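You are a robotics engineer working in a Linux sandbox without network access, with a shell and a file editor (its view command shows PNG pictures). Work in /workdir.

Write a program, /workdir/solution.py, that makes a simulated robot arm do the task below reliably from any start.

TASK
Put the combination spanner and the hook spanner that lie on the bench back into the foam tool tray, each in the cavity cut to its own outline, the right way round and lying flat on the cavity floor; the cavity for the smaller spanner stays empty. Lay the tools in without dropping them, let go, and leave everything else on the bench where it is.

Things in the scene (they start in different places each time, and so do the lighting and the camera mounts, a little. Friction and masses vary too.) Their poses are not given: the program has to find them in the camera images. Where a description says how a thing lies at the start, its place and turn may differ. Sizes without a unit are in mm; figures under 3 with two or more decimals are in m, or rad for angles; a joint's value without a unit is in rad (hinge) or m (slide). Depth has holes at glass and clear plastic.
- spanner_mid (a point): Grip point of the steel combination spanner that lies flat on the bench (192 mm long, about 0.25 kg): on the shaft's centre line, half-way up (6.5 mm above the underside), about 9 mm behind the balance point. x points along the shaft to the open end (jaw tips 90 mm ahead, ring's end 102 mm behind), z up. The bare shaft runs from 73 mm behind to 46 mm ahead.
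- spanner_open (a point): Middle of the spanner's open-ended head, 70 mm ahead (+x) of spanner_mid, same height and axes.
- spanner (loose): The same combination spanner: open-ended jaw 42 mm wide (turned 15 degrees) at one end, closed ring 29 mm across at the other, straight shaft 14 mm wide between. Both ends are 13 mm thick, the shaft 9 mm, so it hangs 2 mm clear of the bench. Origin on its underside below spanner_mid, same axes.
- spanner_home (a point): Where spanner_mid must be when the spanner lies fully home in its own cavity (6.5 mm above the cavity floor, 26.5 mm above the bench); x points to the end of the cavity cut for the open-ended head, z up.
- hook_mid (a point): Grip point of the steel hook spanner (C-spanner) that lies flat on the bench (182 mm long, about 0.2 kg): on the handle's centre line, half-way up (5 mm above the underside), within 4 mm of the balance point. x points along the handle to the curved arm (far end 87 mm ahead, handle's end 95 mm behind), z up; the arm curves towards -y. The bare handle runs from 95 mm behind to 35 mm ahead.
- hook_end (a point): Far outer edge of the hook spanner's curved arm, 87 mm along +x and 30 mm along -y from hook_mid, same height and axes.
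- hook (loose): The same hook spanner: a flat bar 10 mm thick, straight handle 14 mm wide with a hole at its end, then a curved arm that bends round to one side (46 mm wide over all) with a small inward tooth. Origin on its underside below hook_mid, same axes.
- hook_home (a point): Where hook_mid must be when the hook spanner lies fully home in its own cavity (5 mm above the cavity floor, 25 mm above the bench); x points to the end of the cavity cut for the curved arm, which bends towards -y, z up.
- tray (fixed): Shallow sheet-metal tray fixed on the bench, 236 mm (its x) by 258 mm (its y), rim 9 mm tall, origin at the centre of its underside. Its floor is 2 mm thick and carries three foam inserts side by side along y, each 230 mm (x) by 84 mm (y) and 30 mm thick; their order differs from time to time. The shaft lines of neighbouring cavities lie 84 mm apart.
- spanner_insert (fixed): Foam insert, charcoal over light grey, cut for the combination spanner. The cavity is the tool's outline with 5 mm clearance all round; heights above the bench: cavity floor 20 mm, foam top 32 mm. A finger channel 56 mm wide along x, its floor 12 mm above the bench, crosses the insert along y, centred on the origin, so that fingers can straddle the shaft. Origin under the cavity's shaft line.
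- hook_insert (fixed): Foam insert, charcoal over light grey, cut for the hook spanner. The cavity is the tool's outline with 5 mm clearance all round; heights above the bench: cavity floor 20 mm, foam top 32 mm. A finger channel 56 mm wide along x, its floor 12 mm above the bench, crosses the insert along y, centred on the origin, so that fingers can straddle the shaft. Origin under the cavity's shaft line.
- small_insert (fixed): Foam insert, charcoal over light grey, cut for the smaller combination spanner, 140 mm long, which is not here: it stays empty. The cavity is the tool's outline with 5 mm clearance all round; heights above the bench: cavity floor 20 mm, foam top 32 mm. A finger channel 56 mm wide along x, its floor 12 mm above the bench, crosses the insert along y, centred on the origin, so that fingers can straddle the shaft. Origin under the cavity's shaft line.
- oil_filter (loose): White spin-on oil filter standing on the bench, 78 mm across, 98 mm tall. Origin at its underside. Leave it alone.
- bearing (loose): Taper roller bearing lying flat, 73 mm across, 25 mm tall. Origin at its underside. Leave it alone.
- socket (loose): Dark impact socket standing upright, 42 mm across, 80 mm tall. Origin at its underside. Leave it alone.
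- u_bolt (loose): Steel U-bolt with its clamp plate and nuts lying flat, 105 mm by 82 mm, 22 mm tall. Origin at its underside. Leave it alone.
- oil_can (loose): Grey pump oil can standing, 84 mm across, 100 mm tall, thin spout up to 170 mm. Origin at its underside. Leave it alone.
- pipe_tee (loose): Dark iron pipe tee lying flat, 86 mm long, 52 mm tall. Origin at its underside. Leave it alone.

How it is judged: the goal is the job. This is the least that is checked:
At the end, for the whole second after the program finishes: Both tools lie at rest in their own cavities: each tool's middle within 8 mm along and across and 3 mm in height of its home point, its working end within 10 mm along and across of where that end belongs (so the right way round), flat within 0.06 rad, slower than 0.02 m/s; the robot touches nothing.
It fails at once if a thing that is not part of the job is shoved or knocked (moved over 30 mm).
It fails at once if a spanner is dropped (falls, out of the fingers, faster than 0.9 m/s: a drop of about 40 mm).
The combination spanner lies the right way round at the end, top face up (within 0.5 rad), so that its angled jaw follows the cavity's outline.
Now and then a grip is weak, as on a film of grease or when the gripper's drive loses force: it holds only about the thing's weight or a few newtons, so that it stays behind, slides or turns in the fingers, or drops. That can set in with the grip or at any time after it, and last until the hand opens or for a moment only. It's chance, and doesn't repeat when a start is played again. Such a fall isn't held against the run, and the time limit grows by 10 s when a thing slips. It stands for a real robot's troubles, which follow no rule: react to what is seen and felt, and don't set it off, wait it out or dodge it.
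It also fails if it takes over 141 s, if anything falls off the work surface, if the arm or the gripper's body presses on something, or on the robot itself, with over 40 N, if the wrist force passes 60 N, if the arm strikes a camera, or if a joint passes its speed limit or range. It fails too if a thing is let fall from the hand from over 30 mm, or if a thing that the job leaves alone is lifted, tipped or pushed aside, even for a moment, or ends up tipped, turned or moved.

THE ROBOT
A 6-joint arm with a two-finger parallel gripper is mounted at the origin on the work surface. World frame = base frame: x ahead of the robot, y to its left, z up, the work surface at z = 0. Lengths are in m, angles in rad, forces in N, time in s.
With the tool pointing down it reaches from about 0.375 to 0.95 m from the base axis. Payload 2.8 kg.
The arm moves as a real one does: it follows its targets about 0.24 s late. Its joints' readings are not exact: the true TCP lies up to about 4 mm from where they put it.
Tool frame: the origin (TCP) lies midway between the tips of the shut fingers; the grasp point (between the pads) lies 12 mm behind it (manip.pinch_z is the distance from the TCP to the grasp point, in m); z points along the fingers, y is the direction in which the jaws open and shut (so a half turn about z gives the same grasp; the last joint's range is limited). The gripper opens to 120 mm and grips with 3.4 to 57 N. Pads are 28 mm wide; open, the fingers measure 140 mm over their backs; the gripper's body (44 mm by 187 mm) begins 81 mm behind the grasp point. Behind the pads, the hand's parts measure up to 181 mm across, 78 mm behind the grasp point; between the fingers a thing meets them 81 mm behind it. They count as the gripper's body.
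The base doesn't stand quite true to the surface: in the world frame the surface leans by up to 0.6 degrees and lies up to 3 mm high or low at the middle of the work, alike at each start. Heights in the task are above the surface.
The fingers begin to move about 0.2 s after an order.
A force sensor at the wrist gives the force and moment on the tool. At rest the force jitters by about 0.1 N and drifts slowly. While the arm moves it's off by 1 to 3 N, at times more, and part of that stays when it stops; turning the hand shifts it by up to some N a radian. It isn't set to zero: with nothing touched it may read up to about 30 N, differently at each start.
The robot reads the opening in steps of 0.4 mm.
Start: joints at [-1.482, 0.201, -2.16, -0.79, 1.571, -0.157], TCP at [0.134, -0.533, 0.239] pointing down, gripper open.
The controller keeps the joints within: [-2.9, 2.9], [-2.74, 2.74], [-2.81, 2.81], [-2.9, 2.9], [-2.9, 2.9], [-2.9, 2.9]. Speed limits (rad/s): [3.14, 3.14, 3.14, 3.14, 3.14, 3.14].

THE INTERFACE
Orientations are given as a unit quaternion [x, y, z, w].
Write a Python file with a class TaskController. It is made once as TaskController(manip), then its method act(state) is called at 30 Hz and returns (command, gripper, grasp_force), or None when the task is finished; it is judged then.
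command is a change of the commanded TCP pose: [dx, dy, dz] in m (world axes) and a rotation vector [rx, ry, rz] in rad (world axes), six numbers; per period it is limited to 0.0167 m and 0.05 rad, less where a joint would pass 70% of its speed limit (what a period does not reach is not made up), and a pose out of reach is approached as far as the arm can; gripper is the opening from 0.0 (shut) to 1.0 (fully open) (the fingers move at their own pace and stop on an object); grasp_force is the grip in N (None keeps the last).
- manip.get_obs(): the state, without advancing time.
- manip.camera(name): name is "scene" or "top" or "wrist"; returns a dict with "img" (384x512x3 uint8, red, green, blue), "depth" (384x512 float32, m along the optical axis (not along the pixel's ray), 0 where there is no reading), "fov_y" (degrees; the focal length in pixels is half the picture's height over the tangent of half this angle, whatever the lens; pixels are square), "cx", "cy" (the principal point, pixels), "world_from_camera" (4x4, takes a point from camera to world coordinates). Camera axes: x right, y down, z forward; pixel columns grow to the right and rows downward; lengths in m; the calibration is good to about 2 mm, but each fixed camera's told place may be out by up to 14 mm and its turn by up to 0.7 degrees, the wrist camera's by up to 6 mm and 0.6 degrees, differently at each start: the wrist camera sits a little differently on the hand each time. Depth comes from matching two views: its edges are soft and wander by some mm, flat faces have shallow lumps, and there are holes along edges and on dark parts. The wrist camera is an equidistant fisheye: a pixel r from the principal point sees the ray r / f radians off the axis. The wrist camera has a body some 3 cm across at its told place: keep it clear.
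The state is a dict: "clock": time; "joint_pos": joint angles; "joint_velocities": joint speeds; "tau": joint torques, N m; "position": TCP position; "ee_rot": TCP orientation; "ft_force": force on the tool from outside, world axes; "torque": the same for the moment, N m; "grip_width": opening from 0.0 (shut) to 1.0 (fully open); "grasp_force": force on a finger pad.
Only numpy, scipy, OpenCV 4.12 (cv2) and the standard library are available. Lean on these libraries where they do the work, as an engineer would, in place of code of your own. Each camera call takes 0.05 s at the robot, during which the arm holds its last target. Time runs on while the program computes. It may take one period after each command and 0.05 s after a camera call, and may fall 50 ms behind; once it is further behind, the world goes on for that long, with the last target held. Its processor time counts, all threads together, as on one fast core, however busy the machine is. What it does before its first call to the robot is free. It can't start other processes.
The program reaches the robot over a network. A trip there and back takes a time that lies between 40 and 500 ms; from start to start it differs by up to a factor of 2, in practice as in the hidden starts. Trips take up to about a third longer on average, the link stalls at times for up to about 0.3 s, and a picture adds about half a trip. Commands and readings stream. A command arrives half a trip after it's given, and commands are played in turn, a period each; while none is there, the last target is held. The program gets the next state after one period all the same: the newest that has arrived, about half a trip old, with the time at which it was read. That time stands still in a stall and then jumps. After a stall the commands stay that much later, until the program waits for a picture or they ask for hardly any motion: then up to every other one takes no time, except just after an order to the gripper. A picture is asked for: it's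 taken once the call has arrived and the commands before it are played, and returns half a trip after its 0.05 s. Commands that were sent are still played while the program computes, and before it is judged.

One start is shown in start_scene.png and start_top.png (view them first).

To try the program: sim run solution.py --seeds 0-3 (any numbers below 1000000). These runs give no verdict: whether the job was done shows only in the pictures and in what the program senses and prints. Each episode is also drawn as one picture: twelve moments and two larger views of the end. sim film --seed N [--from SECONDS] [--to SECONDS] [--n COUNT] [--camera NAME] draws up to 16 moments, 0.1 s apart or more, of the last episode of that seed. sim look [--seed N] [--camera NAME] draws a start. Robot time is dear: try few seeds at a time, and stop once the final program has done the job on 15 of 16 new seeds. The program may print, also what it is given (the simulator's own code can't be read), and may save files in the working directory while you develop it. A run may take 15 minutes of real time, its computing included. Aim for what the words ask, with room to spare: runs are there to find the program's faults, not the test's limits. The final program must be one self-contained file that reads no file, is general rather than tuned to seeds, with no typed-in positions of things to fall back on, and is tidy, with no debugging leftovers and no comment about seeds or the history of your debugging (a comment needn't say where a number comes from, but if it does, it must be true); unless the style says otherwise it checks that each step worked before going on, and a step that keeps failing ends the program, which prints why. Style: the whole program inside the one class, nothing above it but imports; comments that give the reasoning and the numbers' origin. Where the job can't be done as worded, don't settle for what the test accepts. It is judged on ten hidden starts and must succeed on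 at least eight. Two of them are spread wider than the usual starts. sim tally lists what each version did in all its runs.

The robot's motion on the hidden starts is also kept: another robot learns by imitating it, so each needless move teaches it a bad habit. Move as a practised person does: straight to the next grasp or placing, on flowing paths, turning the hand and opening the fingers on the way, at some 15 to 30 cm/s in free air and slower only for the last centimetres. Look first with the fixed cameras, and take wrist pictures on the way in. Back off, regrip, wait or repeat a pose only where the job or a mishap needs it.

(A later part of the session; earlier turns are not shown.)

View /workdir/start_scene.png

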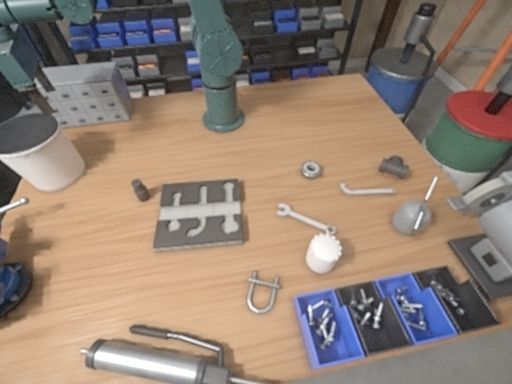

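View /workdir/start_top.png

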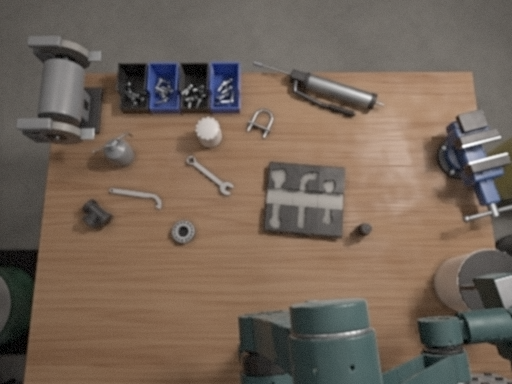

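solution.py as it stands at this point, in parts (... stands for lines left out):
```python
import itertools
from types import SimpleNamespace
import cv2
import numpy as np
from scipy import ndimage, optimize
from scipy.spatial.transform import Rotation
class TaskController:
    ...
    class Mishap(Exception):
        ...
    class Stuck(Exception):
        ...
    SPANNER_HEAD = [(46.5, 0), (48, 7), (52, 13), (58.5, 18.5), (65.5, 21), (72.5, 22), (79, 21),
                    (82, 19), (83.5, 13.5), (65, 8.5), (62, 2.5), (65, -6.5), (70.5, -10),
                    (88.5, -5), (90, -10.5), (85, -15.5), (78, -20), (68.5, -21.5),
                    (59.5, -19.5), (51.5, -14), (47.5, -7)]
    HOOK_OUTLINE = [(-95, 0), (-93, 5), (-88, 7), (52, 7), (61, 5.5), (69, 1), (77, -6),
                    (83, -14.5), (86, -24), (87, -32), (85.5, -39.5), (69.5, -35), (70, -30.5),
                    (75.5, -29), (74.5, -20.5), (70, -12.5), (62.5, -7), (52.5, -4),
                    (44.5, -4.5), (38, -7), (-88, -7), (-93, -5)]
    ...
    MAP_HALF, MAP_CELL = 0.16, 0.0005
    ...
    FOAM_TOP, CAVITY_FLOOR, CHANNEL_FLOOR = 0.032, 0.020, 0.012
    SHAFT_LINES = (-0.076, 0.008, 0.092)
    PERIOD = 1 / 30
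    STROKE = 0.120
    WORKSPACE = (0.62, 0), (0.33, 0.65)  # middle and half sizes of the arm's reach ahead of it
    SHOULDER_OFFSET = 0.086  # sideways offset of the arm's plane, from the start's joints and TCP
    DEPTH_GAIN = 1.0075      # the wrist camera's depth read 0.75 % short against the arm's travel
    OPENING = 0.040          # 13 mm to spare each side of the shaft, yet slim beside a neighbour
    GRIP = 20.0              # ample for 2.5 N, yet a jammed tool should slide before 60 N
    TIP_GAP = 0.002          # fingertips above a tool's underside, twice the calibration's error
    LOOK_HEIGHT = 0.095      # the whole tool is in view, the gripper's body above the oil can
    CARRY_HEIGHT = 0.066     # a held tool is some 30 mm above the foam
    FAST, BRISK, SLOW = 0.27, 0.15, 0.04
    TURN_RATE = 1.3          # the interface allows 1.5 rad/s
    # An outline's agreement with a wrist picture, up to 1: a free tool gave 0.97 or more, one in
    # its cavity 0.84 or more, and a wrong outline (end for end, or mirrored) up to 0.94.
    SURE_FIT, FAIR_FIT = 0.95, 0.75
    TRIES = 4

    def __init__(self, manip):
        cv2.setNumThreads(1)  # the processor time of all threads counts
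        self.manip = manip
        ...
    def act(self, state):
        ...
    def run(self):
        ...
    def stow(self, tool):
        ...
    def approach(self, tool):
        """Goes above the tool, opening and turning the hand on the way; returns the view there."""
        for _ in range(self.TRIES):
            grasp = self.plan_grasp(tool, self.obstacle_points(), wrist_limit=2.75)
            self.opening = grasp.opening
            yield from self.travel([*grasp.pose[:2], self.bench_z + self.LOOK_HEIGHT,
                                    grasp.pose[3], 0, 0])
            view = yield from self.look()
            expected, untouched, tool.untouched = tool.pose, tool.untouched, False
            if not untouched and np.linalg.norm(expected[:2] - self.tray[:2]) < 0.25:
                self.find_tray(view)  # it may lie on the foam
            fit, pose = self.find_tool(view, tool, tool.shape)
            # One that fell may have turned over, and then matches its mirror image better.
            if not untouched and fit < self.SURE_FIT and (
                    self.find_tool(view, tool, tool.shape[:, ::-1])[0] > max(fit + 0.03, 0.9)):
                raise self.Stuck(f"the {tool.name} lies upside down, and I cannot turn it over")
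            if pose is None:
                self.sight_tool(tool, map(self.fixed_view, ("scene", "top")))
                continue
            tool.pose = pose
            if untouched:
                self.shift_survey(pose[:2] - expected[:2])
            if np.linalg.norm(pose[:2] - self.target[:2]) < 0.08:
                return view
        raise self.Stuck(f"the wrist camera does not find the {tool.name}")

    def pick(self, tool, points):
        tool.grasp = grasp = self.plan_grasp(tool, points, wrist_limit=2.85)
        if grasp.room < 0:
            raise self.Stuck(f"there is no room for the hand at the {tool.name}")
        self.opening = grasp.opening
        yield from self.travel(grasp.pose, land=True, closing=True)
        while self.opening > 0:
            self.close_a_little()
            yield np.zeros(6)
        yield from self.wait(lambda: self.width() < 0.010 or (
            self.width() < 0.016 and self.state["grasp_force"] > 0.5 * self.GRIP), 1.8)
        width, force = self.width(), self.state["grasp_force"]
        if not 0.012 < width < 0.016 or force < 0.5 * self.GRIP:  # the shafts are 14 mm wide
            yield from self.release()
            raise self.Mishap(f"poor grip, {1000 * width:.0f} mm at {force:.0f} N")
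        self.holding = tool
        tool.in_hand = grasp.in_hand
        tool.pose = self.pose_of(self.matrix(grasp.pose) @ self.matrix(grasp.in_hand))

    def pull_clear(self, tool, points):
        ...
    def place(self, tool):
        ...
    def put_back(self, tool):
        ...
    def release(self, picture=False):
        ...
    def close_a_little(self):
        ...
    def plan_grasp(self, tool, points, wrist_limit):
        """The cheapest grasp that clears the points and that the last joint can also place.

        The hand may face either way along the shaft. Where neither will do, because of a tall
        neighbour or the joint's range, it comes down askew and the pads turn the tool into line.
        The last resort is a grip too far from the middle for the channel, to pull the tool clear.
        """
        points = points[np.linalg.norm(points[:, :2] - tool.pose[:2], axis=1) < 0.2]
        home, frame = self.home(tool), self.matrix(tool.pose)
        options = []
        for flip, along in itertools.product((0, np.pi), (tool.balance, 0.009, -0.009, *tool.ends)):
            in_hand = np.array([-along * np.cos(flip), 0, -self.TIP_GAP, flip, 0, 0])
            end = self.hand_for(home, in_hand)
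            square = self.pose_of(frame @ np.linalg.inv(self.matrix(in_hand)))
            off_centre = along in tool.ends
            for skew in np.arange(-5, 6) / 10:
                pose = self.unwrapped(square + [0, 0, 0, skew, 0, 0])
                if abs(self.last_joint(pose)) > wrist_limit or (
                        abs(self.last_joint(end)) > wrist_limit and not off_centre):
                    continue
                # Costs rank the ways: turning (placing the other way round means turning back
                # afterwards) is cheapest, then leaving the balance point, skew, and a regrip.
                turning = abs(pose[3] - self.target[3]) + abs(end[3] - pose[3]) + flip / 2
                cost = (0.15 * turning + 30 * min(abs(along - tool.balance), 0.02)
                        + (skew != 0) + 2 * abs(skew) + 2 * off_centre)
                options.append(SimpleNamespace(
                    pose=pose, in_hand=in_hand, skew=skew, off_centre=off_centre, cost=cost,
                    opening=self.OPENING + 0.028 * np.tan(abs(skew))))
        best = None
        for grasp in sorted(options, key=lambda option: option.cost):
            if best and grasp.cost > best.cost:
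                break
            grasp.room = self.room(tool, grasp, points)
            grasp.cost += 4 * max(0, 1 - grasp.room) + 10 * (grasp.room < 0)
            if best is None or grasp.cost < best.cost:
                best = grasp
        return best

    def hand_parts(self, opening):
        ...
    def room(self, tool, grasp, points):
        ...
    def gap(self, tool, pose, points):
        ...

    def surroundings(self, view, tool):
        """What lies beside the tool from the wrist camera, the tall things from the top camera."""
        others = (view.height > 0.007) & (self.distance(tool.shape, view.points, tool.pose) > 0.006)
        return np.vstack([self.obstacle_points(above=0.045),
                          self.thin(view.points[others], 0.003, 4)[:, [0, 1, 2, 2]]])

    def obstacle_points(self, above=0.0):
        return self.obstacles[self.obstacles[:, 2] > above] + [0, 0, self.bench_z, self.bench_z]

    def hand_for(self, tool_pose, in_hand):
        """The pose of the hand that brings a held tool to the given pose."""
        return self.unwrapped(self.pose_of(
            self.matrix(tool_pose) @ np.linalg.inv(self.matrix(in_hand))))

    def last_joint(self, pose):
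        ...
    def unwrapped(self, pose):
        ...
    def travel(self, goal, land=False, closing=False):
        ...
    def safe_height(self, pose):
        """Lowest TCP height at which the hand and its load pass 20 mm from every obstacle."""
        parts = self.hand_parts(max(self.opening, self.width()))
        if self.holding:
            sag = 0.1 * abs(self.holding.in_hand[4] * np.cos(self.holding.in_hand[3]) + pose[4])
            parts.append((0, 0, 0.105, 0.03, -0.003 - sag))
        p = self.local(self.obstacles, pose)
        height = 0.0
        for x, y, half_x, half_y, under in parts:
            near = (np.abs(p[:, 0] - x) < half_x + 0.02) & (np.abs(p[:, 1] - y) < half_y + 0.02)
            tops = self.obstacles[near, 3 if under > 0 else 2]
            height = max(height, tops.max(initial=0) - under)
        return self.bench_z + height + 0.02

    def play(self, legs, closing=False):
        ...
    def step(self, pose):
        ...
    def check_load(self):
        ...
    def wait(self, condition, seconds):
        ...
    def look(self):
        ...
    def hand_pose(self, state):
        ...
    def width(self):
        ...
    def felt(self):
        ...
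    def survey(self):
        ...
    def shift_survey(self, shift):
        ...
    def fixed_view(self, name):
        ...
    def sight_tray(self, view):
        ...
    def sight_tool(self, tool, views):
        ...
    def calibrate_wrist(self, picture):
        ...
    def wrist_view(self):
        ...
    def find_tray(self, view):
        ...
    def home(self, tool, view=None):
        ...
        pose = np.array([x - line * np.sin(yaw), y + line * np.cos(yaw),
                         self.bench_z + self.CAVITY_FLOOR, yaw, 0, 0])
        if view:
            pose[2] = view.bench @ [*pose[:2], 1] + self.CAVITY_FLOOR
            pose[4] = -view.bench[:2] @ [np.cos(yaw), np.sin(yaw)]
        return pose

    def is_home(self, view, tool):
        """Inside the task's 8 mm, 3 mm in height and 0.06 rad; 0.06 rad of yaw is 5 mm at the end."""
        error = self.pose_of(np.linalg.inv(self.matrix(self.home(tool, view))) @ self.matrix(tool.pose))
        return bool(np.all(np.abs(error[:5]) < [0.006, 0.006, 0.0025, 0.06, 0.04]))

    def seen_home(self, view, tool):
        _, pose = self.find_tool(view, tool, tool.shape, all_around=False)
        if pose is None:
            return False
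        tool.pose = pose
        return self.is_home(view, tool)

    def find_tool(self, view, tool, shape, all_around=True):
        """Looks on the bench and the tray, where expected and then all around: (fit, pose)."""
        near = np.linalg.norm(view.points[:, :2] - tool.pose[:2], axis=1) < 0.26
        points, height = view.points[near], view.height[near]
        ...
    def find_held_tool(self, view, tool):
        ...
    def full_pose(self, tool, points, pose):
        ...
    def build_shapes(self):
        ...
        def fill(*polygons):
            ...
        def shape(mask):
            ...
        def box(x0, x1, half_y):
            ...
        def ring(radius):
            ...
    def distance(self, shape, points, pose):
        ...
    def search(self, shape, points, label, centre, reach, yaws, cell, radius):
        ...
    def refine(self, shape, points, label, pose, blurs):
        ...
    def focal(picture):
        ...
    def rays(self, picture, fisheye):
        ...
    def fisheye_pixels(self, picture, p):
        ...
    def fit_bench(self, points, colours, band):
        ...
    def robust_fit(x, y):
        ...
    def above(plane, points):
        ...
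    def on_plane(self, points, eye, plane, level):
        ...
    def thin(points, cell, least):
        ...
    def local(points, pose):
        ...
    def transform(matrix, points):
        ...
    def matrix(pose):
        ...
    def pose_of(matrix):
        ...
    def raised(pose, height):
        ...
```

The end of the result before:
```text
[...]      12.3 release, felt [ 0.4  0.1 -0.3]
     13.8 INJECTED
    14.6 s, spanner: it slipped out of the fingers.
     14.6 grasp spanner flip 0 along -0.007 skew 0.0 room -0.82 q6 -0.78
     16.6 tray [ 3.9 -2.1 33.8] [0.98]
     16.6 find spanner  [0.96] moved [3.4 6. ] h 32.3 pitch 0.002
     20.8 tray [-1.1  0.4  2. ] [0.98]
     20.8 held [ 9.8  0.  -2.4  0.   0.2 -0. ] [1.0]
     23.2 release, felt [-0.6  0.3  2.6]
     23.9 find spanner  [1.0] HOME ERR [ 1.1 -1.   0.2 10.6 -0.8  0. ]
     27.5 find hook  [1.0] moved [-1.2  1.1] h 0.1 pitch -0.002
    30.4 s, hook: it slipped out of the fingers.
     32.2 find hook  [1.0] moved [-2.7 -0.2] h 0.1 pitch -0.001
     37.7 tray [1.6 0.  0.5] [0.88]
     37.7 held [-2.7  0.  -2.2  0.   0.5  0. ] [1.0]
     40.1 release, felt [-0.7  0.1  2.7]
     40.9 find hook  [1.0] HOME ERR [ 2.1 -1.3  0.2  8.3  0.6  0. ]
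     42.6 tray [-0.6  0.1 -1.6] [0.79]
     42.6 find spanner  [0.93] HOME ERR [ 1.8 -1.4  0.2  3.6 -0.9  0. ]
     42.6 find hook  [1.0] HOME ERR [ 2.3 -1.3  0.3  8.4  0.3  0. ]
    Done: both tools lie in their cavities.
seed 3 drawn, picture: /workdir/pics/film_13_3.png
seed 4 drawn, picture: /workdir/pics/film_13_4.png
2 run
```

```bash
cd /workdir; python3 - <<'E'
exec(open('ed.py').read())
rep("grasp = self.plan_grasp(tool, self.obstacle_points(), wrist_limit=2.75)","grasp = self.plan_grasp(tool, self.tall_points(), wrist_limit=2.75)")
rep("self.obstacle_points(above=0.045)","self.tall_points()")
between("    def obstacle_points","    def hand_for",'''    def tall_points(self):
        """The obstacles that are clearly taller than the tray, at their world heights."""
        return self.obstacles[self.obstacles[:, 2] > 0.045] + [0, 0, self.bench_z, self.bench_z]

''')
rep('''        for flip, along in itertools.product((0, np.pi), (tool.balance, 0.009, -0.009, *tool.ends)):
            in_hand = np.array([-along * np.cos(flip), 0, -self.TIP_GAP, flip, 0, 0])
''','''        # A grip 3 mm higher is for a tool that has fallen and lies partly sunk in the foam.
        for flip, along, higher in itertools.product(
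                (0, np.pi), (tool.balance, 0.009, -0.009, *tool.ends), (0, 0.003)):
            in_hand = np.array([-along * np.cos(flip), 0, -self.TIP_GAP - higher, flip, 0, 0])
''')
rep("+ (skew != 0) + 2 * abs(skew) + 2 * off_centre)","+ (skew != 0) + 2 * abs(skew) + 2 * (higher > 0) + 2 * off_centre)")
rep("then leaving the balance point, skew, and a regrip.","then leaving the balance point, skew, a higher grip, a regrip.")
save()
E
cat > inj2.py <<'E'
    done=()
    def pick(s,t,points):
        if t.name not in s.done:
            s.done+=(t.name,)
            off=[0,0,.002,0,.22,0] if len(s.done)==1 else [-.02,0,0,0,0,0]
            t.pose=s.pose_of(s.matrix(t.pose)@s.matrix(off));s.say('INJECTED',off)
            points=s.tall_points()
        yield from super().pick(t,points)
E
python3 mkdev.py inj2.py; sim run dev.py --seeds 5-6
```

```text
seed 5: ran (45.12 s, 0.76 s of it while the program computed)
  peaks (forces smoothed over 0.04 s; joint_speed as a share of its limit): {'wrist_N': 11.33, 'joint_speed': 0.36}
  printed:
    id 1897
      6.1 find hook  [0.99] moved [4.9 2. ] h 0.2 pitch 0.009
      6.1 INJECTED [0, 0, 0.002, 0, 0.22, 0]
     11.9 tray [ 3.7 -2.7  9.4] [0.97]
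     11.9 held [  -0.4    0.    -3.1    0.  -221.5    0. ] [1.0]
     13.9 tray [ 0.1  0.1 -0.4] [0.98]
     13.9 held [  -0.5    0.    -3.1    0.  -220.3    0. ] [1.0]
     16.4 release, felt [-0.2  0.   2.1]
     17.2 find hook  [1.0] HOME ERR [ 0.7 -0.8  0.3  1.4 -0.5  0. ]
     20.6 find spanner  [0.97] moved [-3.9 -0.8] h 0.1 pitch 0.003
     20.6 INJECTED [-0.02, 0, 0, 0, 0, 0]
     26.4 tray [-0.5  0.1  0.4] [0.86]
     26.4 held [13.6  0.  -1.7  0.   2.3 -0. ] [1.0]
    26.4 s, spanner: it has shifted too far in the fingers.
     29.2 release, felt [ 0.2 -1.5  0.2]
     32.0 find spanner  [0.97] moved [ 4.7 18.7] h 0.1 pitch 0.002
     38.0 tray [-0.  -0.2 -0.2] [0.86]
     38.0 held [-6.   0.  -2.5  0.  -4.   0. ] [1.0]
     40.6 release, felt [-1.1 -0.1  2.6]
     41.4 find spanner  [1.0] HOME ERR [ 1.6 -1.4  0.3  0.  -2.4  0. ]
     43.3 tray [-0.3 -0.  -0. ] [0.78]
     43.3 find spanner  [0.98] HOME ERR [ 1.9 -1.5  0.4 -3.7 -1.9 -0. ]
     43.3 find hook  [0.98] HOME ERR [ 1.4  0.3  0.4 -5.7  0.8 -0. ]
    Done: both tools lie in their cavities.
seed 6: ran (33.27 s, 0.82 s of it while the program computed)
  peaks (forces smoothed over 0.04 s; joint_speed as a share of its limit): {'wrist_N': 10.99, 'joint_speed': 0.24}
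  printed:
    id 4393
      5.8 find hook  [0.99] moved [8.2 4.3] h 0.2 pitch 0.002
      5.8 INJECTED [0, 0, 0.002, 0, 0.22, 0]
      5.8 grasp hook flip 3 along 0.002 skew 0.0 room 1.17 q6 1.38
     11.8 tray [-4.6 -2.3  8.1] [0.98]
     11.8 held [   2.5    0.    -4.4 3141.6 -220.4    0. ] [1.0]
     13.7 tray [-0.2 -0.   0.5] [0.97]
     13.7 held [   2.2    0.    -4.4 3141.6 -219.7    0. ] [1.0]
     15.9 release, felt [-0.3  1.9  3.4]
     16.6 find hook  [1.0] HOME ERR [-1.4 -0.1  0.3  4.1  0.8  0. ]
     21.0 find spanner  [0.94, 0.94, 0.67, 0.67, 0.94] moved [0.4 2.4] h 0.1 pitch -0.002
     21.0 INJECTED [-0.02, 0, 0, 0, 0, 0]
     21.0 grasp spanner flip 3 along 0.007 skew 0.0 room 2.0 q6 2.2
     26.9 tray [ 1.3 -0.1 -2.5] [0.87]
     26.9 held [ -11.     0.    -1.7 3141.6    2.7    0. ] [0.88]
     29.2 release, felt [-0.8  0.1  3.1]
     29.9 find spanner  [0.88] HOME ERR [ 0.1 -0.6  0.2  2.9  1.3  0. ]
     31.6 tray [ 0.  -0.1  0.7] [0.78]
     31.6 find spanner  [0.94] HOME ERR [ 1.2 -1.1  0.3  1.6  0.1  0. ]
     31.6 find hook  [0.97] HOME ERR [ 2.3 -1.7  0.3  4.8 -1.2  0. ]
    Done: both tools lie in their cavities.
seed 5 drawn, picture: /workdir/pics/film_15_5.png
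seed 6 drawn, picture: /workdir/pics/film_15_6.png
2 run
```

```bash
cd /workdir; python3 - <<'E'
exec(open('ed.py').read())
between("    def is_home(self","    def seen_home",'''    def is_home(self, view, tool):
        """Whether the tool lies well inside the task's limits, with no part up on the foam."""
        x, y, z, yaw, pitch, _ = self.pose_of(
            np.linalg.inv(self.matrix(self.home(tool, view))) @ self.matrix(tool.pose))
        end = y + 0.09 * yaw
        if np.any(np.abs([x, y, end, z, pitch]) > [0.006, 0.006, 0.008, 0.0025, 0.04]):
            return False
        face = view.height[self.distance(tool.shape, view.points, tool.pose) < -0.002]
        return np.percentile(face, 95) < self.CAVITY_FLOOR + tool.head_top + 0.003

''')
rep("a free tool gave 0.97 or more, one in\n    # its cavity 0.84 or more,","a free tool gave 0.94 or more, one in\n    # its cavity 0.82 or more,")
rep("fingertips above a tool's underside, twice the calibration's error","fingertips above a tool's underside; they are known to about 0.5 mm")
rep("wrist_limit=2.85","wrist_limit=2.82")
rep("TRIES = 4","TRIES = 5")
rep("parts.append((0, 0, 0.105, 0.03, -0.003 - sag))","parts.append((0, 0, 0.11, 0.04, -0.003 - sag))")
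save()
E
sed -n 20,470p solution.py; awk 'length>100{print FILENAME": "FNR": "length}' solution.py
```

```bash
cd /workdir; python3 - <<'E'
import pickle,numpy as np
np.set_printoptions(precision=2,suppress=True)
for id,a,b in((1219,7.4,9),(10133,29.2,30.8)):
    L,P=pickle.load(open(f'd/run{id}.pkl','rb'))
    for l in L[::2]:
        s=l[0]
        if a<s['clock']<b: print(id,round(s['clock'],2),round(s['position'][2]*1e3,1),round(s['grip_width']*120,1),round(s['grasp_force'],1),s['ft_force'])
E
```

```text
    origin at the TCP, x towards the wrist camera and z up; a tool's origin is on its underside
    below its mid point. The steps are generators that yield one command per period.
    """

    class Mishap(Exception):
        """A step went wrong in a way that a new try can mend."""

    class Stuck(Exception):
        """The job cannot go on."""

    # Outlines in mm, traced from wrist pictures; their overall sizes match the task's.
    SPANNER_HEAD = [(46.5, 0), (48, 7), (52, 13), (58.5, 18.5), (65.5, 21), (72.5, 22), (79, 21),
                    (82, 19), (83.5, 13.5), (65, 8.5), (62, 2.5), (65, -6.5), (70.5, -10),
                    (88.5, -5), (90, -10.5), (85, -15.5), (78, -20), (68.5, -21.5),
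                    (59.5, -19.5), (51.5, -14), (47.5, -7)]
    HOOK_OUTLINE = [(-95, 0), (-93, 5), (-88, 7), (52, 7), (61, 5.5), (69, 1), (77, -6),
                    (83, -14.5), (86, -24), (87, -32), (85.5, -39.5), (69.5, -35), (70, -30.5),
                    (75.5, -29), (74.5, -20.5), (70, -12.5), (62.5, -7), (52.5, -4),
                    (44.5, -4.5), (38, -7), (-88, -7), (-93, -5)]
    # A shape is a map of the signed distance to its outline (negative inside), 0.5 mm a cell.
    MAP_HALF, MAP_CELL = 0.16, 0.0005

    # The tray, from the task; wrist pictures show each shaft line 8 mm off its insert's middle
    # and each home point in the middle of the finger channel.
    FOAM_TOP, CAVITY_FLOOR, CHANNEL_FLOOR = 0.032, 0.020, 0.012
    SHAFT_LINES = (-0.076, 0.008, 0.092)

    PERIOD = 1 / 30
    STROKE = 0.120
    WORKSPACE = (0.62, 0), (0.33, 0.65)  # middle and half sizes of the arm's reach ahead of it
    SHOULDER_OFFSET = 0.086  # sideways offset of the arm's plane, from the start's joints and TCP
    DEPTH_GAIN = 1.0075      # the wrist camera's depth read 0.75 % short against the arm's travel
    OPENING = 0.040          # 13 mm to spare each side of the shaft, yet slim beside a neighbour
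    GRIP = 20.0              # ample for 2.5 N, yet a jammed tool should slide before 60 N
    TIP_GAP = 0.002          # fingertips above a tool's underside; they are known to about 0.5 mm
    LOOK_HEIGHT = 0.095      # the whole tool is in view, the gripper's body above the oil can
    CARRY_HEIGHT = 0.066     # a held tool is some 30 mm above the foam
    FAST, BRISK, SLOW = 0.27, 0.15, 0.04
    TURN_RATE = 1.3          # the interface allows 1.5 rad/s
    # An outline's agreement with a wrist picture, up to 1: a free tool gave 0.94 or more, one in
    # its cavity 0.82 or more, and a wrong outline (end for end, or mirrored) up to 0.94.
    SURE_FIT, FAIR_FIT = 0.95, 0.75
    TRIES = 5

    def __init__(self, manip):
        cv2.setNumThreads(1)  # the processor time of all threads counts
        self.manip = manip
        self.build_shapes()
        self.steps = self.run()
        self.state = None
        self.target = None        # commanded pose of the hand; its yaw is not wrapped
        self.opening = self.STROKE
        self.holding = None       # the tool in the fingers
        self.rest_force = None    # reading of the force sensor with nothing touched
        self.told_mount = None    # the wrist camera on the hand, as told
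        self.mount = None         # the same, as calibrated
        self.bench_z = 0.0        # height of the bench where the wrist camera last saw it
        self.obstacles = None     # rows of x, y, height, height with a possible spout
        self.tray = None          # x, y, yaw
        self.layout = None        # the tray's shape and the order of its inserts

    def act(self, state):
        self.state = state
        try:
            return next(self.steps), self.opening / self.STROKE, self.GRIP
        except StopIteration:
            print("Done: both tools lie in their cavities.")
        except (self.Stuck, self.Mishap) as reason:
            print(f"Stopped: {reason}.")
        return None

    # ------------------------------------------------------------------ the job

    def run(self):
        self.target = self.hand_pose(self.state)
        self.rest_force = self.state["ft_force"]
        self.survey()
        pending = sorted(self.tools, key=lambda t: np.linalg.norm(t.pose[:2] - self.target[:2]))
        for _ in range(2):
            for tool in pending:
                yield from self.stow(tool)
            # Withdraw, and make sure that both tools are still home with the hand clear.
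            yield from self.play([(self.raised(self.target, 0.07), self.BRISK)])
            view = yield from self.look()
            self.find_tray(view)
            pending = [tool for tool in self.tools if not self.seen_home(view, tool)]
            if not pending:
                return
        raise self.Stuck(f"the {pending[0].name} does not stay in its cavity")

    def stow(self, tool):
        for _ in range(self.TRIES):
            try:
                view = yield from self.approach(tool)
                if self.is_home(view, tool):  # one that slipped may have landed right
                    return
                points = self.surroundings(view, tool)
                yield from self.pick(tool, points)
                if tool.grasp.off_centre:
                    yield from self.pull_clear(tool, points)
                    continue
                yield from self.place(tool)
                return
            except self.Mishap as mishap:
                print(f"{self.state['clock']:.1f} s, {tool.name}: {mishap}.")
            if self.holding:
                yield from self.put_back(tool)
        raise self.Stuck(f"the {tool.name} is not home after {self.TRIES} tries")

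    def approach(self, tool):
        """Goes above the tool, opening and turning the hand on the way; returns the view there."""
        for _ in range(self.TRIES):
            grasp = self.plan_grasp(tool, self.tall_points(), wrist_limit=2.75)
            self.opening = grasp.opening
            yield from self.travel([*grasp.pose[:2], self.bench_z + self.LOOK_HEIGHT,
                                    grasp.pose[3], 0, 0])
            view = yield from self.look()
            expected, untouched, tool.untouched = tool.pose, tool.untouched, False
            if not untouched and np.linalg.norm(expected[:2] - self.tray[:2]) < 0.25:
                self.find_tray(view)  # it may lie on the foam
            fit, pose = self.find_tool(view, tool, tool.shape)
            # One that fell may have turned over, and then matches its mirror image better.
            if not untouched and fit < self.SURE_FIT and (
                    self.find_tool(view, tool, tool.shape[:, ::-1])[0] > max(fit + 0.03, 0.9)):
                raise self.Stuck(f"the {tool.name} lies upside down, and I cannot turn it over")
            if pose is None:
                self.sight_tool(tool, map(self.fixed_view, ("scene", "top")))
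                continue
            tool.pose = pose
            if untouched:
                self.shift_survey(pose[:2] - expected[:2])
            if np.linalg.norm(pose[:2] - self.target[:2]) < 0.08:
                return view
        raise self.Stuck(f"the wrist camera does not find the {tool.name}")

    def pick(self, tool, points):
        tool.grasp = grasp = self.plan_grasp(tool, points, wrist_limit=2.82)
        if grasp.room < 0:
            raise self.Stuck(f"there is no room for the hand at the {tool.name}")
        self.opening = grasp.opening
        yield from self.travel(grasp.pose, land=True, closing=True)
        while self.opening > 0:
            self.close_a_little()
            yield np.zeros(6)
        yield from self.wait(lambda: self.width() < 0.010 or (
            self.width() < 0.016 and self.state["grasp_force"] > 0.5 * self.GRIP), 1.8)
        width, force = self.width(), self.state["grasp_force"]
        if not 0.012 < width < 0.016 or force < 0.5 * self.GRIP:  # the shafts are 14 mm wide
            yield from self.release()
            raise self.Mishap(f"poor grip, {1000 * width:.0f} mm at {force:.0f} N")
        self.holding = tool
        tool.in_hand = grasp.in_hand
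        tool.pose = self.pose_of(self.matrix(grasp.pose) @ self.matrix(grasp.in_hand))

    def pull_clear(self, tool, points):
        """Slides a tool, held near an end, the shortest way to where its middle can be gripped."""
        held = SimpleNamespace(pose=tool.grasp.pose, opening=self.OPENING, skew=0)
        middle = SimpleNamespace(opening=self.OPENING, skew=0, pose=self.pose_of(
            self.matrix(tool.pose) @ self.matrix([tool.balance, 0, self.TIP_GAP,
                                                  tool.in_hand[3], 0, 0])))
        room = min(0.5, self.room(tool, held, points))
        gap = min(0.015, self.gap(tool, tool.pose, points))
        for length, heading in itertools.product((0.04, 0.07, 0.1), np.radians(range(0, 360, 30))):
            shift = length * np.array([np.cos(heading), np.sin(heading), 0, 0, 0, 0])
            way = [points - share * shift[:4] for share in (0.25, 0.5, 0.75, 1)]
            # The regrip gets 12 mm to spare, as the next pictures will differ a little.
            if (np.hypot(*(middle.pose + shift)[:2]) > 0.4
                    and self.room(tool, middle, way[-1]) > 1.2
                    and all(self.room(tool, held, p) >= room
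                            and self.gap(tool, tool.pose, p) >= gap for p in way)):
                yield from self.play([(self.raised(self.target + shift, 0.001), self.BRISK)])
                tool.pose = tool.pose + shift
                yield from self.release()
                return
        yield from self.release()
        raise self.Stuck(f"the {tool.name} is hemmed in")

    def place(self, tool):
        goal = self.hand_for(self.home(tool), tool.in_hand)
        for _ in range(self.TRIES):
            yield from self.travel([*goal[:2], self.bench_z + self.CARRY_HEIGHT, *goal[3:]])
            view = yield from self.look()
            self.find_tray(view)
            self.find_held_tool(view, tool)
            goal = self.hand_for(self.home(tool, view), tool.in_hand)
            # The pads (28 mm) must pass into the channel (56 mm) with 2 mm to spare.
            along, tilt = abs(tool.in_hand[0]), abs(tool.in_hand[4])
            if along + 0.010 * tilt > 0.012 or tilt > 0.35:
                raise self.Mishap("it has shifted too far in the fingers")
            change = goal - self.target
            if np.linalg.norm(change[:2]) < 0.025 and np.abs(change[3:]).max() < 0.1:
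                break
        else:
            raise self.Mishap("it keeps moving in the fingers")
        # Line up 8 mm above the foam. Should the tool slip out now, the fingers would shut and
        # come down on top of it. They can shut no longer once their tips are below its top, so
        # pass that level slowly enough (4 mm in 0.8 s) for the news to arrive in time.
        level = tool.shaft_top + tool.in_hand[2]
        yield from self.play([(self.raised(goal, 0.020), 0.1),
                              (self.raised(goal, max(level + 0.002, 0.005)), self.SLOW),
                              (self.raised(goal, max(level - 0.002, 0.001)), 0.005),
                              (self.raised(goal, -0.0005), self.SLOW)])
        # Creep until the floor takes the weight; at 2 mm/s the delay costs some 10 N. A weak
        # grip slides instead of bearing, so stop 3 mm past the floor and let the picture decide.
        while self.target[2] > goal[2] - 0.003 and self.felt()[2] < 2.0:
            yield from self.step(self.raised(self.target, -0.002 * self.PERIOD))
        tool.pose = self.home(tool, view)
        view = yield from self.release(picture=True)
        if not self.seen_home(view, tool):
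            raise self.Mishap("it does not lie home")

    def put_back(self, tool):
        """Lays a badly held tool down where it was picked up, for a fresh grip."""
        try:
            yield from self.travel(self.raised(tool.grasp.pose, 0.001), land=True)
            yield from self.release()
        except self.Mishap as mishap:
            print(f"{self.state['clock']:.1f} s, {tool.name}: {mishap}.")
            if self.holding:
                raise self.Stuck(f"the {tool.name} cannot be put down") from mishap

    def release(self, picture=False):
        """Opens the fingers; a picture can be had in the time that they take."""
        self.holding = None
        self.opening = self.OPENING
        yield np.zeros(6)
        view = self.wrist_view() if picture else None
        if not (yield from self.wait(lambda: self.width() > 0.8 * self.OPENING, 2.0)):
            raise self.Stuck("the fingers do not open")
        return view

    def close_a_little(self):
        """Shuts at 9 cm/s down to the shaft, so that a tool lying askew is not flicked."""
        self.opening = self.opening - 0.003 if self.opening > 0.012 else 0.0

    # ------------------------------------------------------------------ planning

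    def plan_grasp(self, tool, points, wrist_limit):
        """The cheapest grasp that clears the points and that the last joint can also place.

        The hand may face either way along the shaft. Where neither will do, because of a tall
        neighbour or the joint's range, it comes down askew and the pads turn the tool into line.
        The last resort is a grip too far from the middle for the channel, to pull the tool clear.
        """
        points = points[np.linalg.norm(points[:, :2] - tool.pose[:2], axis=1) < 0.2]
        home, frame = self.home(tool), self.matrix(tool.pose)
        options = []
        # A grip 3 mm higher is for a tool that has fallen and lies partly sunk in the foam.
        for flip, along, higher in itertools.product(
                (0, np.pi), (tool.balance, 0.009, -0.009, *tool.ends), (0, 0.003)):
            in_hand = np.array([-along * np.cos(flip), 0, -self.TIP_GAP - higher, flip, 0, 0])
            end = self.hand_for(home, in_hand)
            square = self.pose_of(frame @ np.linalg.inv(self.matrix(in_hand)))
            off_centre = along in tool.ends
            for skew in np.arange(-5, 6) / 10:
                pose = self.unwrapped(square + [0, 0, 0, skew, 0, 0])
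                if abs(self.last_joint(pose)) > wrist_limit or (
                        abs(self.last_joint(end)) > wrist_limit and not off_centre):
                    continue
                # Costs rank the ways: turning (placing the other way round means turning back
                # afterwards) is cheapest, then leaving the balance point, skew, a higher grip, a regrip.
                turning = abs(pose[3] - self.target[3]) + abs(end[3] - pose[3]) + flip / 2
                cost = (0.15 * turning + 30 * min(abs(along - tool.balance), 0.02)
                        + (skew != 0) + 2 * abs(skew) + 2 * (higher > 0) + 2 * off_centre)
                options.append(SimpleNamespace(
                    pose=pose, in_hand=in_hand, skew=skew, off_centre=off_centre, cost=cost,
                    opening=self.OPENING + 0.028 * np.tan(abs(skew))))
        best = None
        for grasp in sorted(options, key=lambda option: option.cost):
            if best and grasp.cost > best.cost:
                break
            grasp.room = self.room(tool, grasp, points)
            grasp.cost += 4 * max(0, 1 - grasp.room) + 10 * (grasp.room < 0)
            if best is None or grasp.cost < best.cost:
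                best = grasp
        return best

    def hand_parts(self, opening):
        """Boxes from the task's sizes: middle in x and y, half sizes, underside above the TCP."""
        return [(0, 0.005 + opening / 2, 0.014, 0.005, 0),   # fingers
                (0, -0.005 - opening / 2, 0.014, 0.005, 0),
                (0, 0, 0.022, 0.094, 0.089),                 # body
                (0.05, 0.01, 0.045, 0.02, 0.145)]            # camera and its bracket

    def room(self, tool, grasp, points):
        """Least gap at a grasp, as a share of the gap wanted: under 0 is a collision."""
        shares = []
        to_hand = np.linalg.inv(self.matrix(grasp.pose))
        # Per part: the column of heights, the gap wanted beside it and the gap wanted below it.
        # The wrist camera sees all that is under the fingers and itself, but not under the body.
        needs = [(2, 0.004, 0.001), (2, 0.004, 0.001), (3, 0.010, 0.010), (2, 0.010, 0.010)]
        for (x, y, half_x, half_y, under), (column, aside, below) in zip(
                self.hand_parts(grasp.opening), needs):
            p = self.transform(to_hand, points[:, [0, 1, column]])
            gap = np.maximum(np.abs(p[:, 0] - x) - half_x, np.abs(p[:, 1] - y) - half_y)
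            shares.append(np.maximum(gap / aside, (under - p[:, 2]) / below).min(initial=2))
        for turn in np.linspace(0, grasp.skew, 4, endpoint=False) if grasp.skew else ():
            turned = self.matrix(grasp.pose - [0, 0, 0, turn, 0, 0]) @ self.matrix(grasp.in_hand)
            shares.append(self.gap(tool, self.pose_of(turned), points) / 0.010)
        return min(shares)

    def gap(self, tool, pose, points):
        """Distance from the tool, lying at the pose, to the nearest point that it could bump."""
        return self.distance(tool.shape, points[points[:, 2] > pose[2] + 0.005], pose).min(initial=1)

    def surroundings(self, view, tool):
        """What lies beside the tool from the wrist camera, the tall things from the top camera."""
        others = (view.height > 0.007) & (self.distance(tool.shape, view.points, tool.pose) > 0.006)
        return np.vstack([self.tall_points(),
                          self.thin(view.points[others], 0.003, 4)[:, [0, 1, 2, 2]]])

    def tall_points(self):
        """The obstacles that are clearly taller than the tray, at their world heights."""
        return self.obstacles[self.obstacles[:, 2] > 0.045] + [0, 0, self.bench_z, self.bench_z]

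    def hand_for(self, tool_pose, in_hand):
        """The pose of the hand that brings a held tool to the given pose."""
        return self.unwrapped(self.pose_of(
            self.matrix(tool_pose) @ np.linalg.inv(self.matrix(in_hand))))

    def last_joint(self, pose):
        """With the hand pointing down, the last joint's angle is the first one's less the yaw."""
        radius = np.hypot(pose[0], pose[1])
        return np.arctan2(pose[1], pose[0]) - np.arcsin(self.SHOULDER_OFFSET / radius) - pose[3]

    def unwrapped(self, pose):
        """The pose with the yaw that puts the last joint nearest the middle of its range."""
        turns = np.round(self.last_joint(pose) / (2 * np.pi))
        return pose + [0, 0, 0, 2 * np.pi * turns, 0, 0]

    # ------------------------------------------------------------------ motion

    def travel(self, goal, land=False, closing=False):
        """Goes to the goal in one movement, as low as the things on the way allow."""
        start, goal = self.target.copy(), np.array(goal, float)
        change = goal - start
        count = 3 + int(max(np.linalg.norm(change[:2]) / 0.02, abs(change[3]) / 0.12))
        share = np.linspace(0, 1, count)
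        path = start + share[:, None] * change
        # Bow the line outwards where it would pass too near the base (reach begins at 0.375 m).
        radius, bow = np.hypot(path[:, 0], path[:, 1]), np.sin(np.pi * share)
        short = min(0.43, radius[0], radius[-1]) / radius[1:-1] - 1
        path[:, :2] *= 1 + max(0, (short / bow[1:-1]).max()) * bow[:, None]

        floor = np.array([self.safe_height(pose) for pose in path])
        # Leave and reach the bench or the tray upright, and line up before coming down.
        low = start[2] < self.bench_z + 0.05
        floor[0] = max(floor[0], start[2] + 0.04 * low)
        floor[-1] = max(floor[-1], goal[2] + 0.04 * land)
        # The lowest arch over these heights is the upper envelope of all their chords.
        path[:, 2] = floor
        for i, j in itertools.combinations(range(count), 2):
            chord = np.linspace(floor[i], floor[j], j - i + 1)
            path[i:j + 1, 2] = np.maximum(path[i:j + 1, 2], chord)

        legs = [(path[0], self.BRISK)]
        legs += [(pose, self.BRISK if land and count < 6 else self.FAST) for pose in path[1:]]
        if land:
            legs += [(self.raised(goal, 0.012), self.BRISK), (goal, self.SLOW)]
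        else:
            legs += [(goal, self.BRISK)]
        yield from self.play(legs, closing)

    def safe_height(self, pose):
        """Lowest TCP height at which the hand and its load pass 20 mm from every obstacle."""
        parts = self.hand_parts(max(self.opening, self.width()))
        if self.holding:
            sag = 0.1 * abs(self.holding.in_hand[4] * np.cos(self.holding.in_hand[3]) + pose[4])
            parts.append((0, 0, 0.11, 0.04, -0.003 - sag))
        p = self.local(self.obstacles, pose)
        height = 0.0
        for x, y, half_x, half_y, under in parts:
            near = (np.abs(p[:, 0] - x) < half_x + 0.02) & (np.abs(p[:, 1] - y) < half_y + 0.02)
            tops = self.obstacles[near, 3 if under > 0 else 2]
            height = max(height, tops.max(initial=0) - under)
        return self.bench_z + height + 0.02

    def play(self, legs, closing=False):
        """Follows (pose, speed) legs; two running means of 0.23 s ease and round the motion."""
        poses, times = [self.target], [0.0]
        for pose, speed in legs:
            change = pose - poses[-1]
            times.append(times[-1] + max(np.linalg.norm(change[:3]) / speed,
                                         np.linalg.norm(change[3:]) / self.TURN_RATE, 1e-6))
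            poses.append(pose)
        ticks = np.arange(-5, times[-1] / self.PERIOD + 7) * self.PERIOD
        track = np.stack([np.interp(ticks, times, axis) for axis in np.transpose(poses)], axis=1)
        for _ in range(2):
            track = ndimage.uniform_filter1d(track, 7, axis=0, mode="nearest")
        for tick, pose in enumerate([*track, poses[-1]]):
            # The pads meet the shaft 0.5 s after they are told to start; by then the arm is there.
            if closing and tick > len(track) - 8:
                self.close_a_little()
            yield from self.step(pose)

    def step(self, pose):
        """One period's command, given only while the load is there and nothing is in the way."""
        self.check_load()
        force = self.felt()
        # Moving and turning shift the reading by several N; the wrist's limit is 60 N. Backing
        # away from the force is always allowed.
        if np.linalg.norm(force) > 30 and force @ (pose[:3] - self.target[:3]) < 0:
            raise self.Mishap(f"the hand met {np.linalg.norm(force):.0f} N")
        turn = Rotation.from_euler("ZYX", pose[3:]) * Rotation.from_euler("ZYX", self.target[3:]).inv()
        command = np.r_[pose[:3] - self.target[:3], turn.as_rotvec()]
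        self.target = np.array(pose)
        yield command

    def check_load(self):
        if self.holding and self.width() < 0.006:  # thinner than any part of a tool
            tool, self.holding = self.holding, None
            hand = self.matrix(self.hand_pose(self.state))
            x, y, _, yaw, _, _ = self.pose_of(hand @ self.matrix(tool.in_hand))
            tool.pose = np.array([x, y, self.bench_z, yaw, 0, 0])  # where to look for it
            raise self.Mishap("it slipped out of the fingers")

    def wait(self, condition, seconds):
        for _ in range(round(seconds / self.PERIOD)):
            if condition():
                return True
            yield np.zeros(6)
        return condition()

    def look(self):
        """Takes a wrist picture in free air and, with the arm at rest, renews the references."""
        view = self.wrist_view()
        yield from self.wait(lambda: np.abs(self.state["joint_velocities"]).max() < 0.005, 0.8)
        self.check_load()
        # Commands are increments, so tying the target to the reading removes any offset.
        pose = self.hand_pose(self.state)
        pose[3] += 2 * np.pi * np.round((self.target[3] - pose[3]) / (2 * np.pi))
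        self.target = pose
        self.rest_force = self.state["ft_force"]
        self.bench_z = view.bench @ [*pose[:2], 1]
        return view

    def hand_pose(self, state):
        upright = Rotation.from_quat(state["ee_rot"]) * Rotation.from_rotvec([np.pi, 0, 0])
        return np.r_[state["position"], upright.as_euler("ZYX")]

    def width(self):
        return self.state["grip_width"] * self.STROKE

    def felt(self):
        return self.state["ft_force"] - self.rest_force

    # ------------------------------------------------------------------ the fixed cameras

    def survey(self):
        """Finds the tray, the tools and the obstacles before the arm moves."""
        top = self.fixed_view("top")
solution.py: 280: 105
solution.py: 323: 101
solution.py: 423: 103
solution.py: 477: 102
solution.py: 590: 102
solution.py: 658: 101
```

```text
1219 7.47 6.5 30.6 0.0 [-1.34  4.83 -1.74]
1219 7.53 6.1 25.5 0.0 [-1.65  4.88 -1.61]
1219 7.59 5.8 19.7 0.0 [-1.71  4.65 -1.78]
1219 7.67 5.7 13.9 20.0 [-1.58  4.43 -0.61]
1219 7.67 5.7 13.9 20.0 [-1.58  4.43 -0.61]
1219 7.78 5.7 13.9 20.0 [-3.19  4.62  1.47]
1219 7.86 5.6 13.9 20.0 [-1.83  4.64  0.36]
1219 7.93 5.5 13.9 12.0 [-1.32  4.78 -0.41]
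1219 7.98 5.4 13.9 11.8 [-1.23  4.76 -0.34]
1219 8.07 5.4 13.9 11.8 [-1.33  4.8  -0.49]
1219 8.14 5.3 13.9 11.8 [-1.32  4.69 -0.39]
1219 8.2 5.3 13.9 11.8 [-1.39  4.78 -0.48]
1219 8.24 5.3 13.9 11.8 [-1.41  4.78 -0.43]
1219 8.33 5.3 13.9 11.8 [-1.4  4.8 -0.6]
1219 8.4 5.6 13.9 11.8 [-1.56  4.91 -3.29]
1219 8.45 7.8 13.9 11.8 [-2.58  6.1  -3.81]
1219 8.53 15.8 8.0 0.0 [-2.81  4.18 -1.79]
1219 8.59 22.4 2.2 0.0 [-0.29  5.33 -2.27]
1219 8.65 28.7 0.7 0.0 [-2.06  4.94 -2.4 ]
1219 8.72 36.6 0.4 0.0 [-2.68  5.64 -0.92]
1219 8.8 43.0 0.4 0.0 [-2.35  4.72 -1.42]
1219 8.86 46.7 0.4 0.0 [-2.22  5.42 -0.97]
1219 8.94 50.3 0.4 0.0 [-0.73  3.66 -1.19]
1219 8.99 51.9 0.4 0.0 [-0.12  5.11 -2.8 ]
10133 29.24 6.9 33.6 0.0 [-7.62 -2.   -3.5 ]
10133 29.29 6.3 29.2 0.0 [-7.54 -1.98 -3.08]
10133 29.37 5.8 22.6 0.0 [-7.49 -1.77 -3.1 ]
10133 29.44 5.5 16.0 0.7 [-8.14 -0.76 -2.26]
10133 29.5 5.5 13.9 20.0 [-7.8  -1.75 -2.66]
10133 29.57 5.5 13.9 20.0 [-8.7  -2.3  -1.15]
10133 29.64 5.5 13.9 20.0 [-8.38 -2.19 -1.04]
10133 29.71 5.4 13.9 14.1 [-7.59 -1.76 -1.58]
10133 29.75 5.3 13.9 13.5 [-7.59 -1.88 -1.81]
10133 29.84 5.2 13.9 13.4 [-7.57 -1.78 -1.67]
10133 29.91 5.2 13.9 13.4 [-7.5  -1.74 -1.73]
10133 29.97 5.1 13.9 13.4 [-7.52 -1.66 -1.76]
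10133 30.04 5.1 13.9 13.4 [-7.41 -1.66 -1.93]
10133 30.11 5.1 13.9 13.4 [-7.39 -1.61 -1.93]
10133 30.16 5.1 13.9 13.4 [-7.36 -1.63 -1.86]
10133 30.24 5.6 13.9 13.4 [-7.96 -1.58 -5.7 ]
10133 30.31 11.1 13.5 13.3 [-8.3  -1.13 -5.43]
10133 30.37 19.4 4.4 0.0 [-7.04  0.47 -4.35]
10133 30.45 30.9 0.7 0.0 [-6.4  -1.74 -3.77]
10133 30.51 39.8 0.4 0.0 [-7.83 -0.17 -2.44]
10133 30.55 47.0 0.4 0.0 [-8.89 -1.12 -3.83]
10133 30.64 64.3 0.4 0.0 [-7.13 -0.44 -3.75]
10133 30.69 74.3 0.4 0.0 [-9.24  0.21 -3.07]
10133 30.77 90.8 0.4 0.0 [-8.2  -1.77 -0.64]
```

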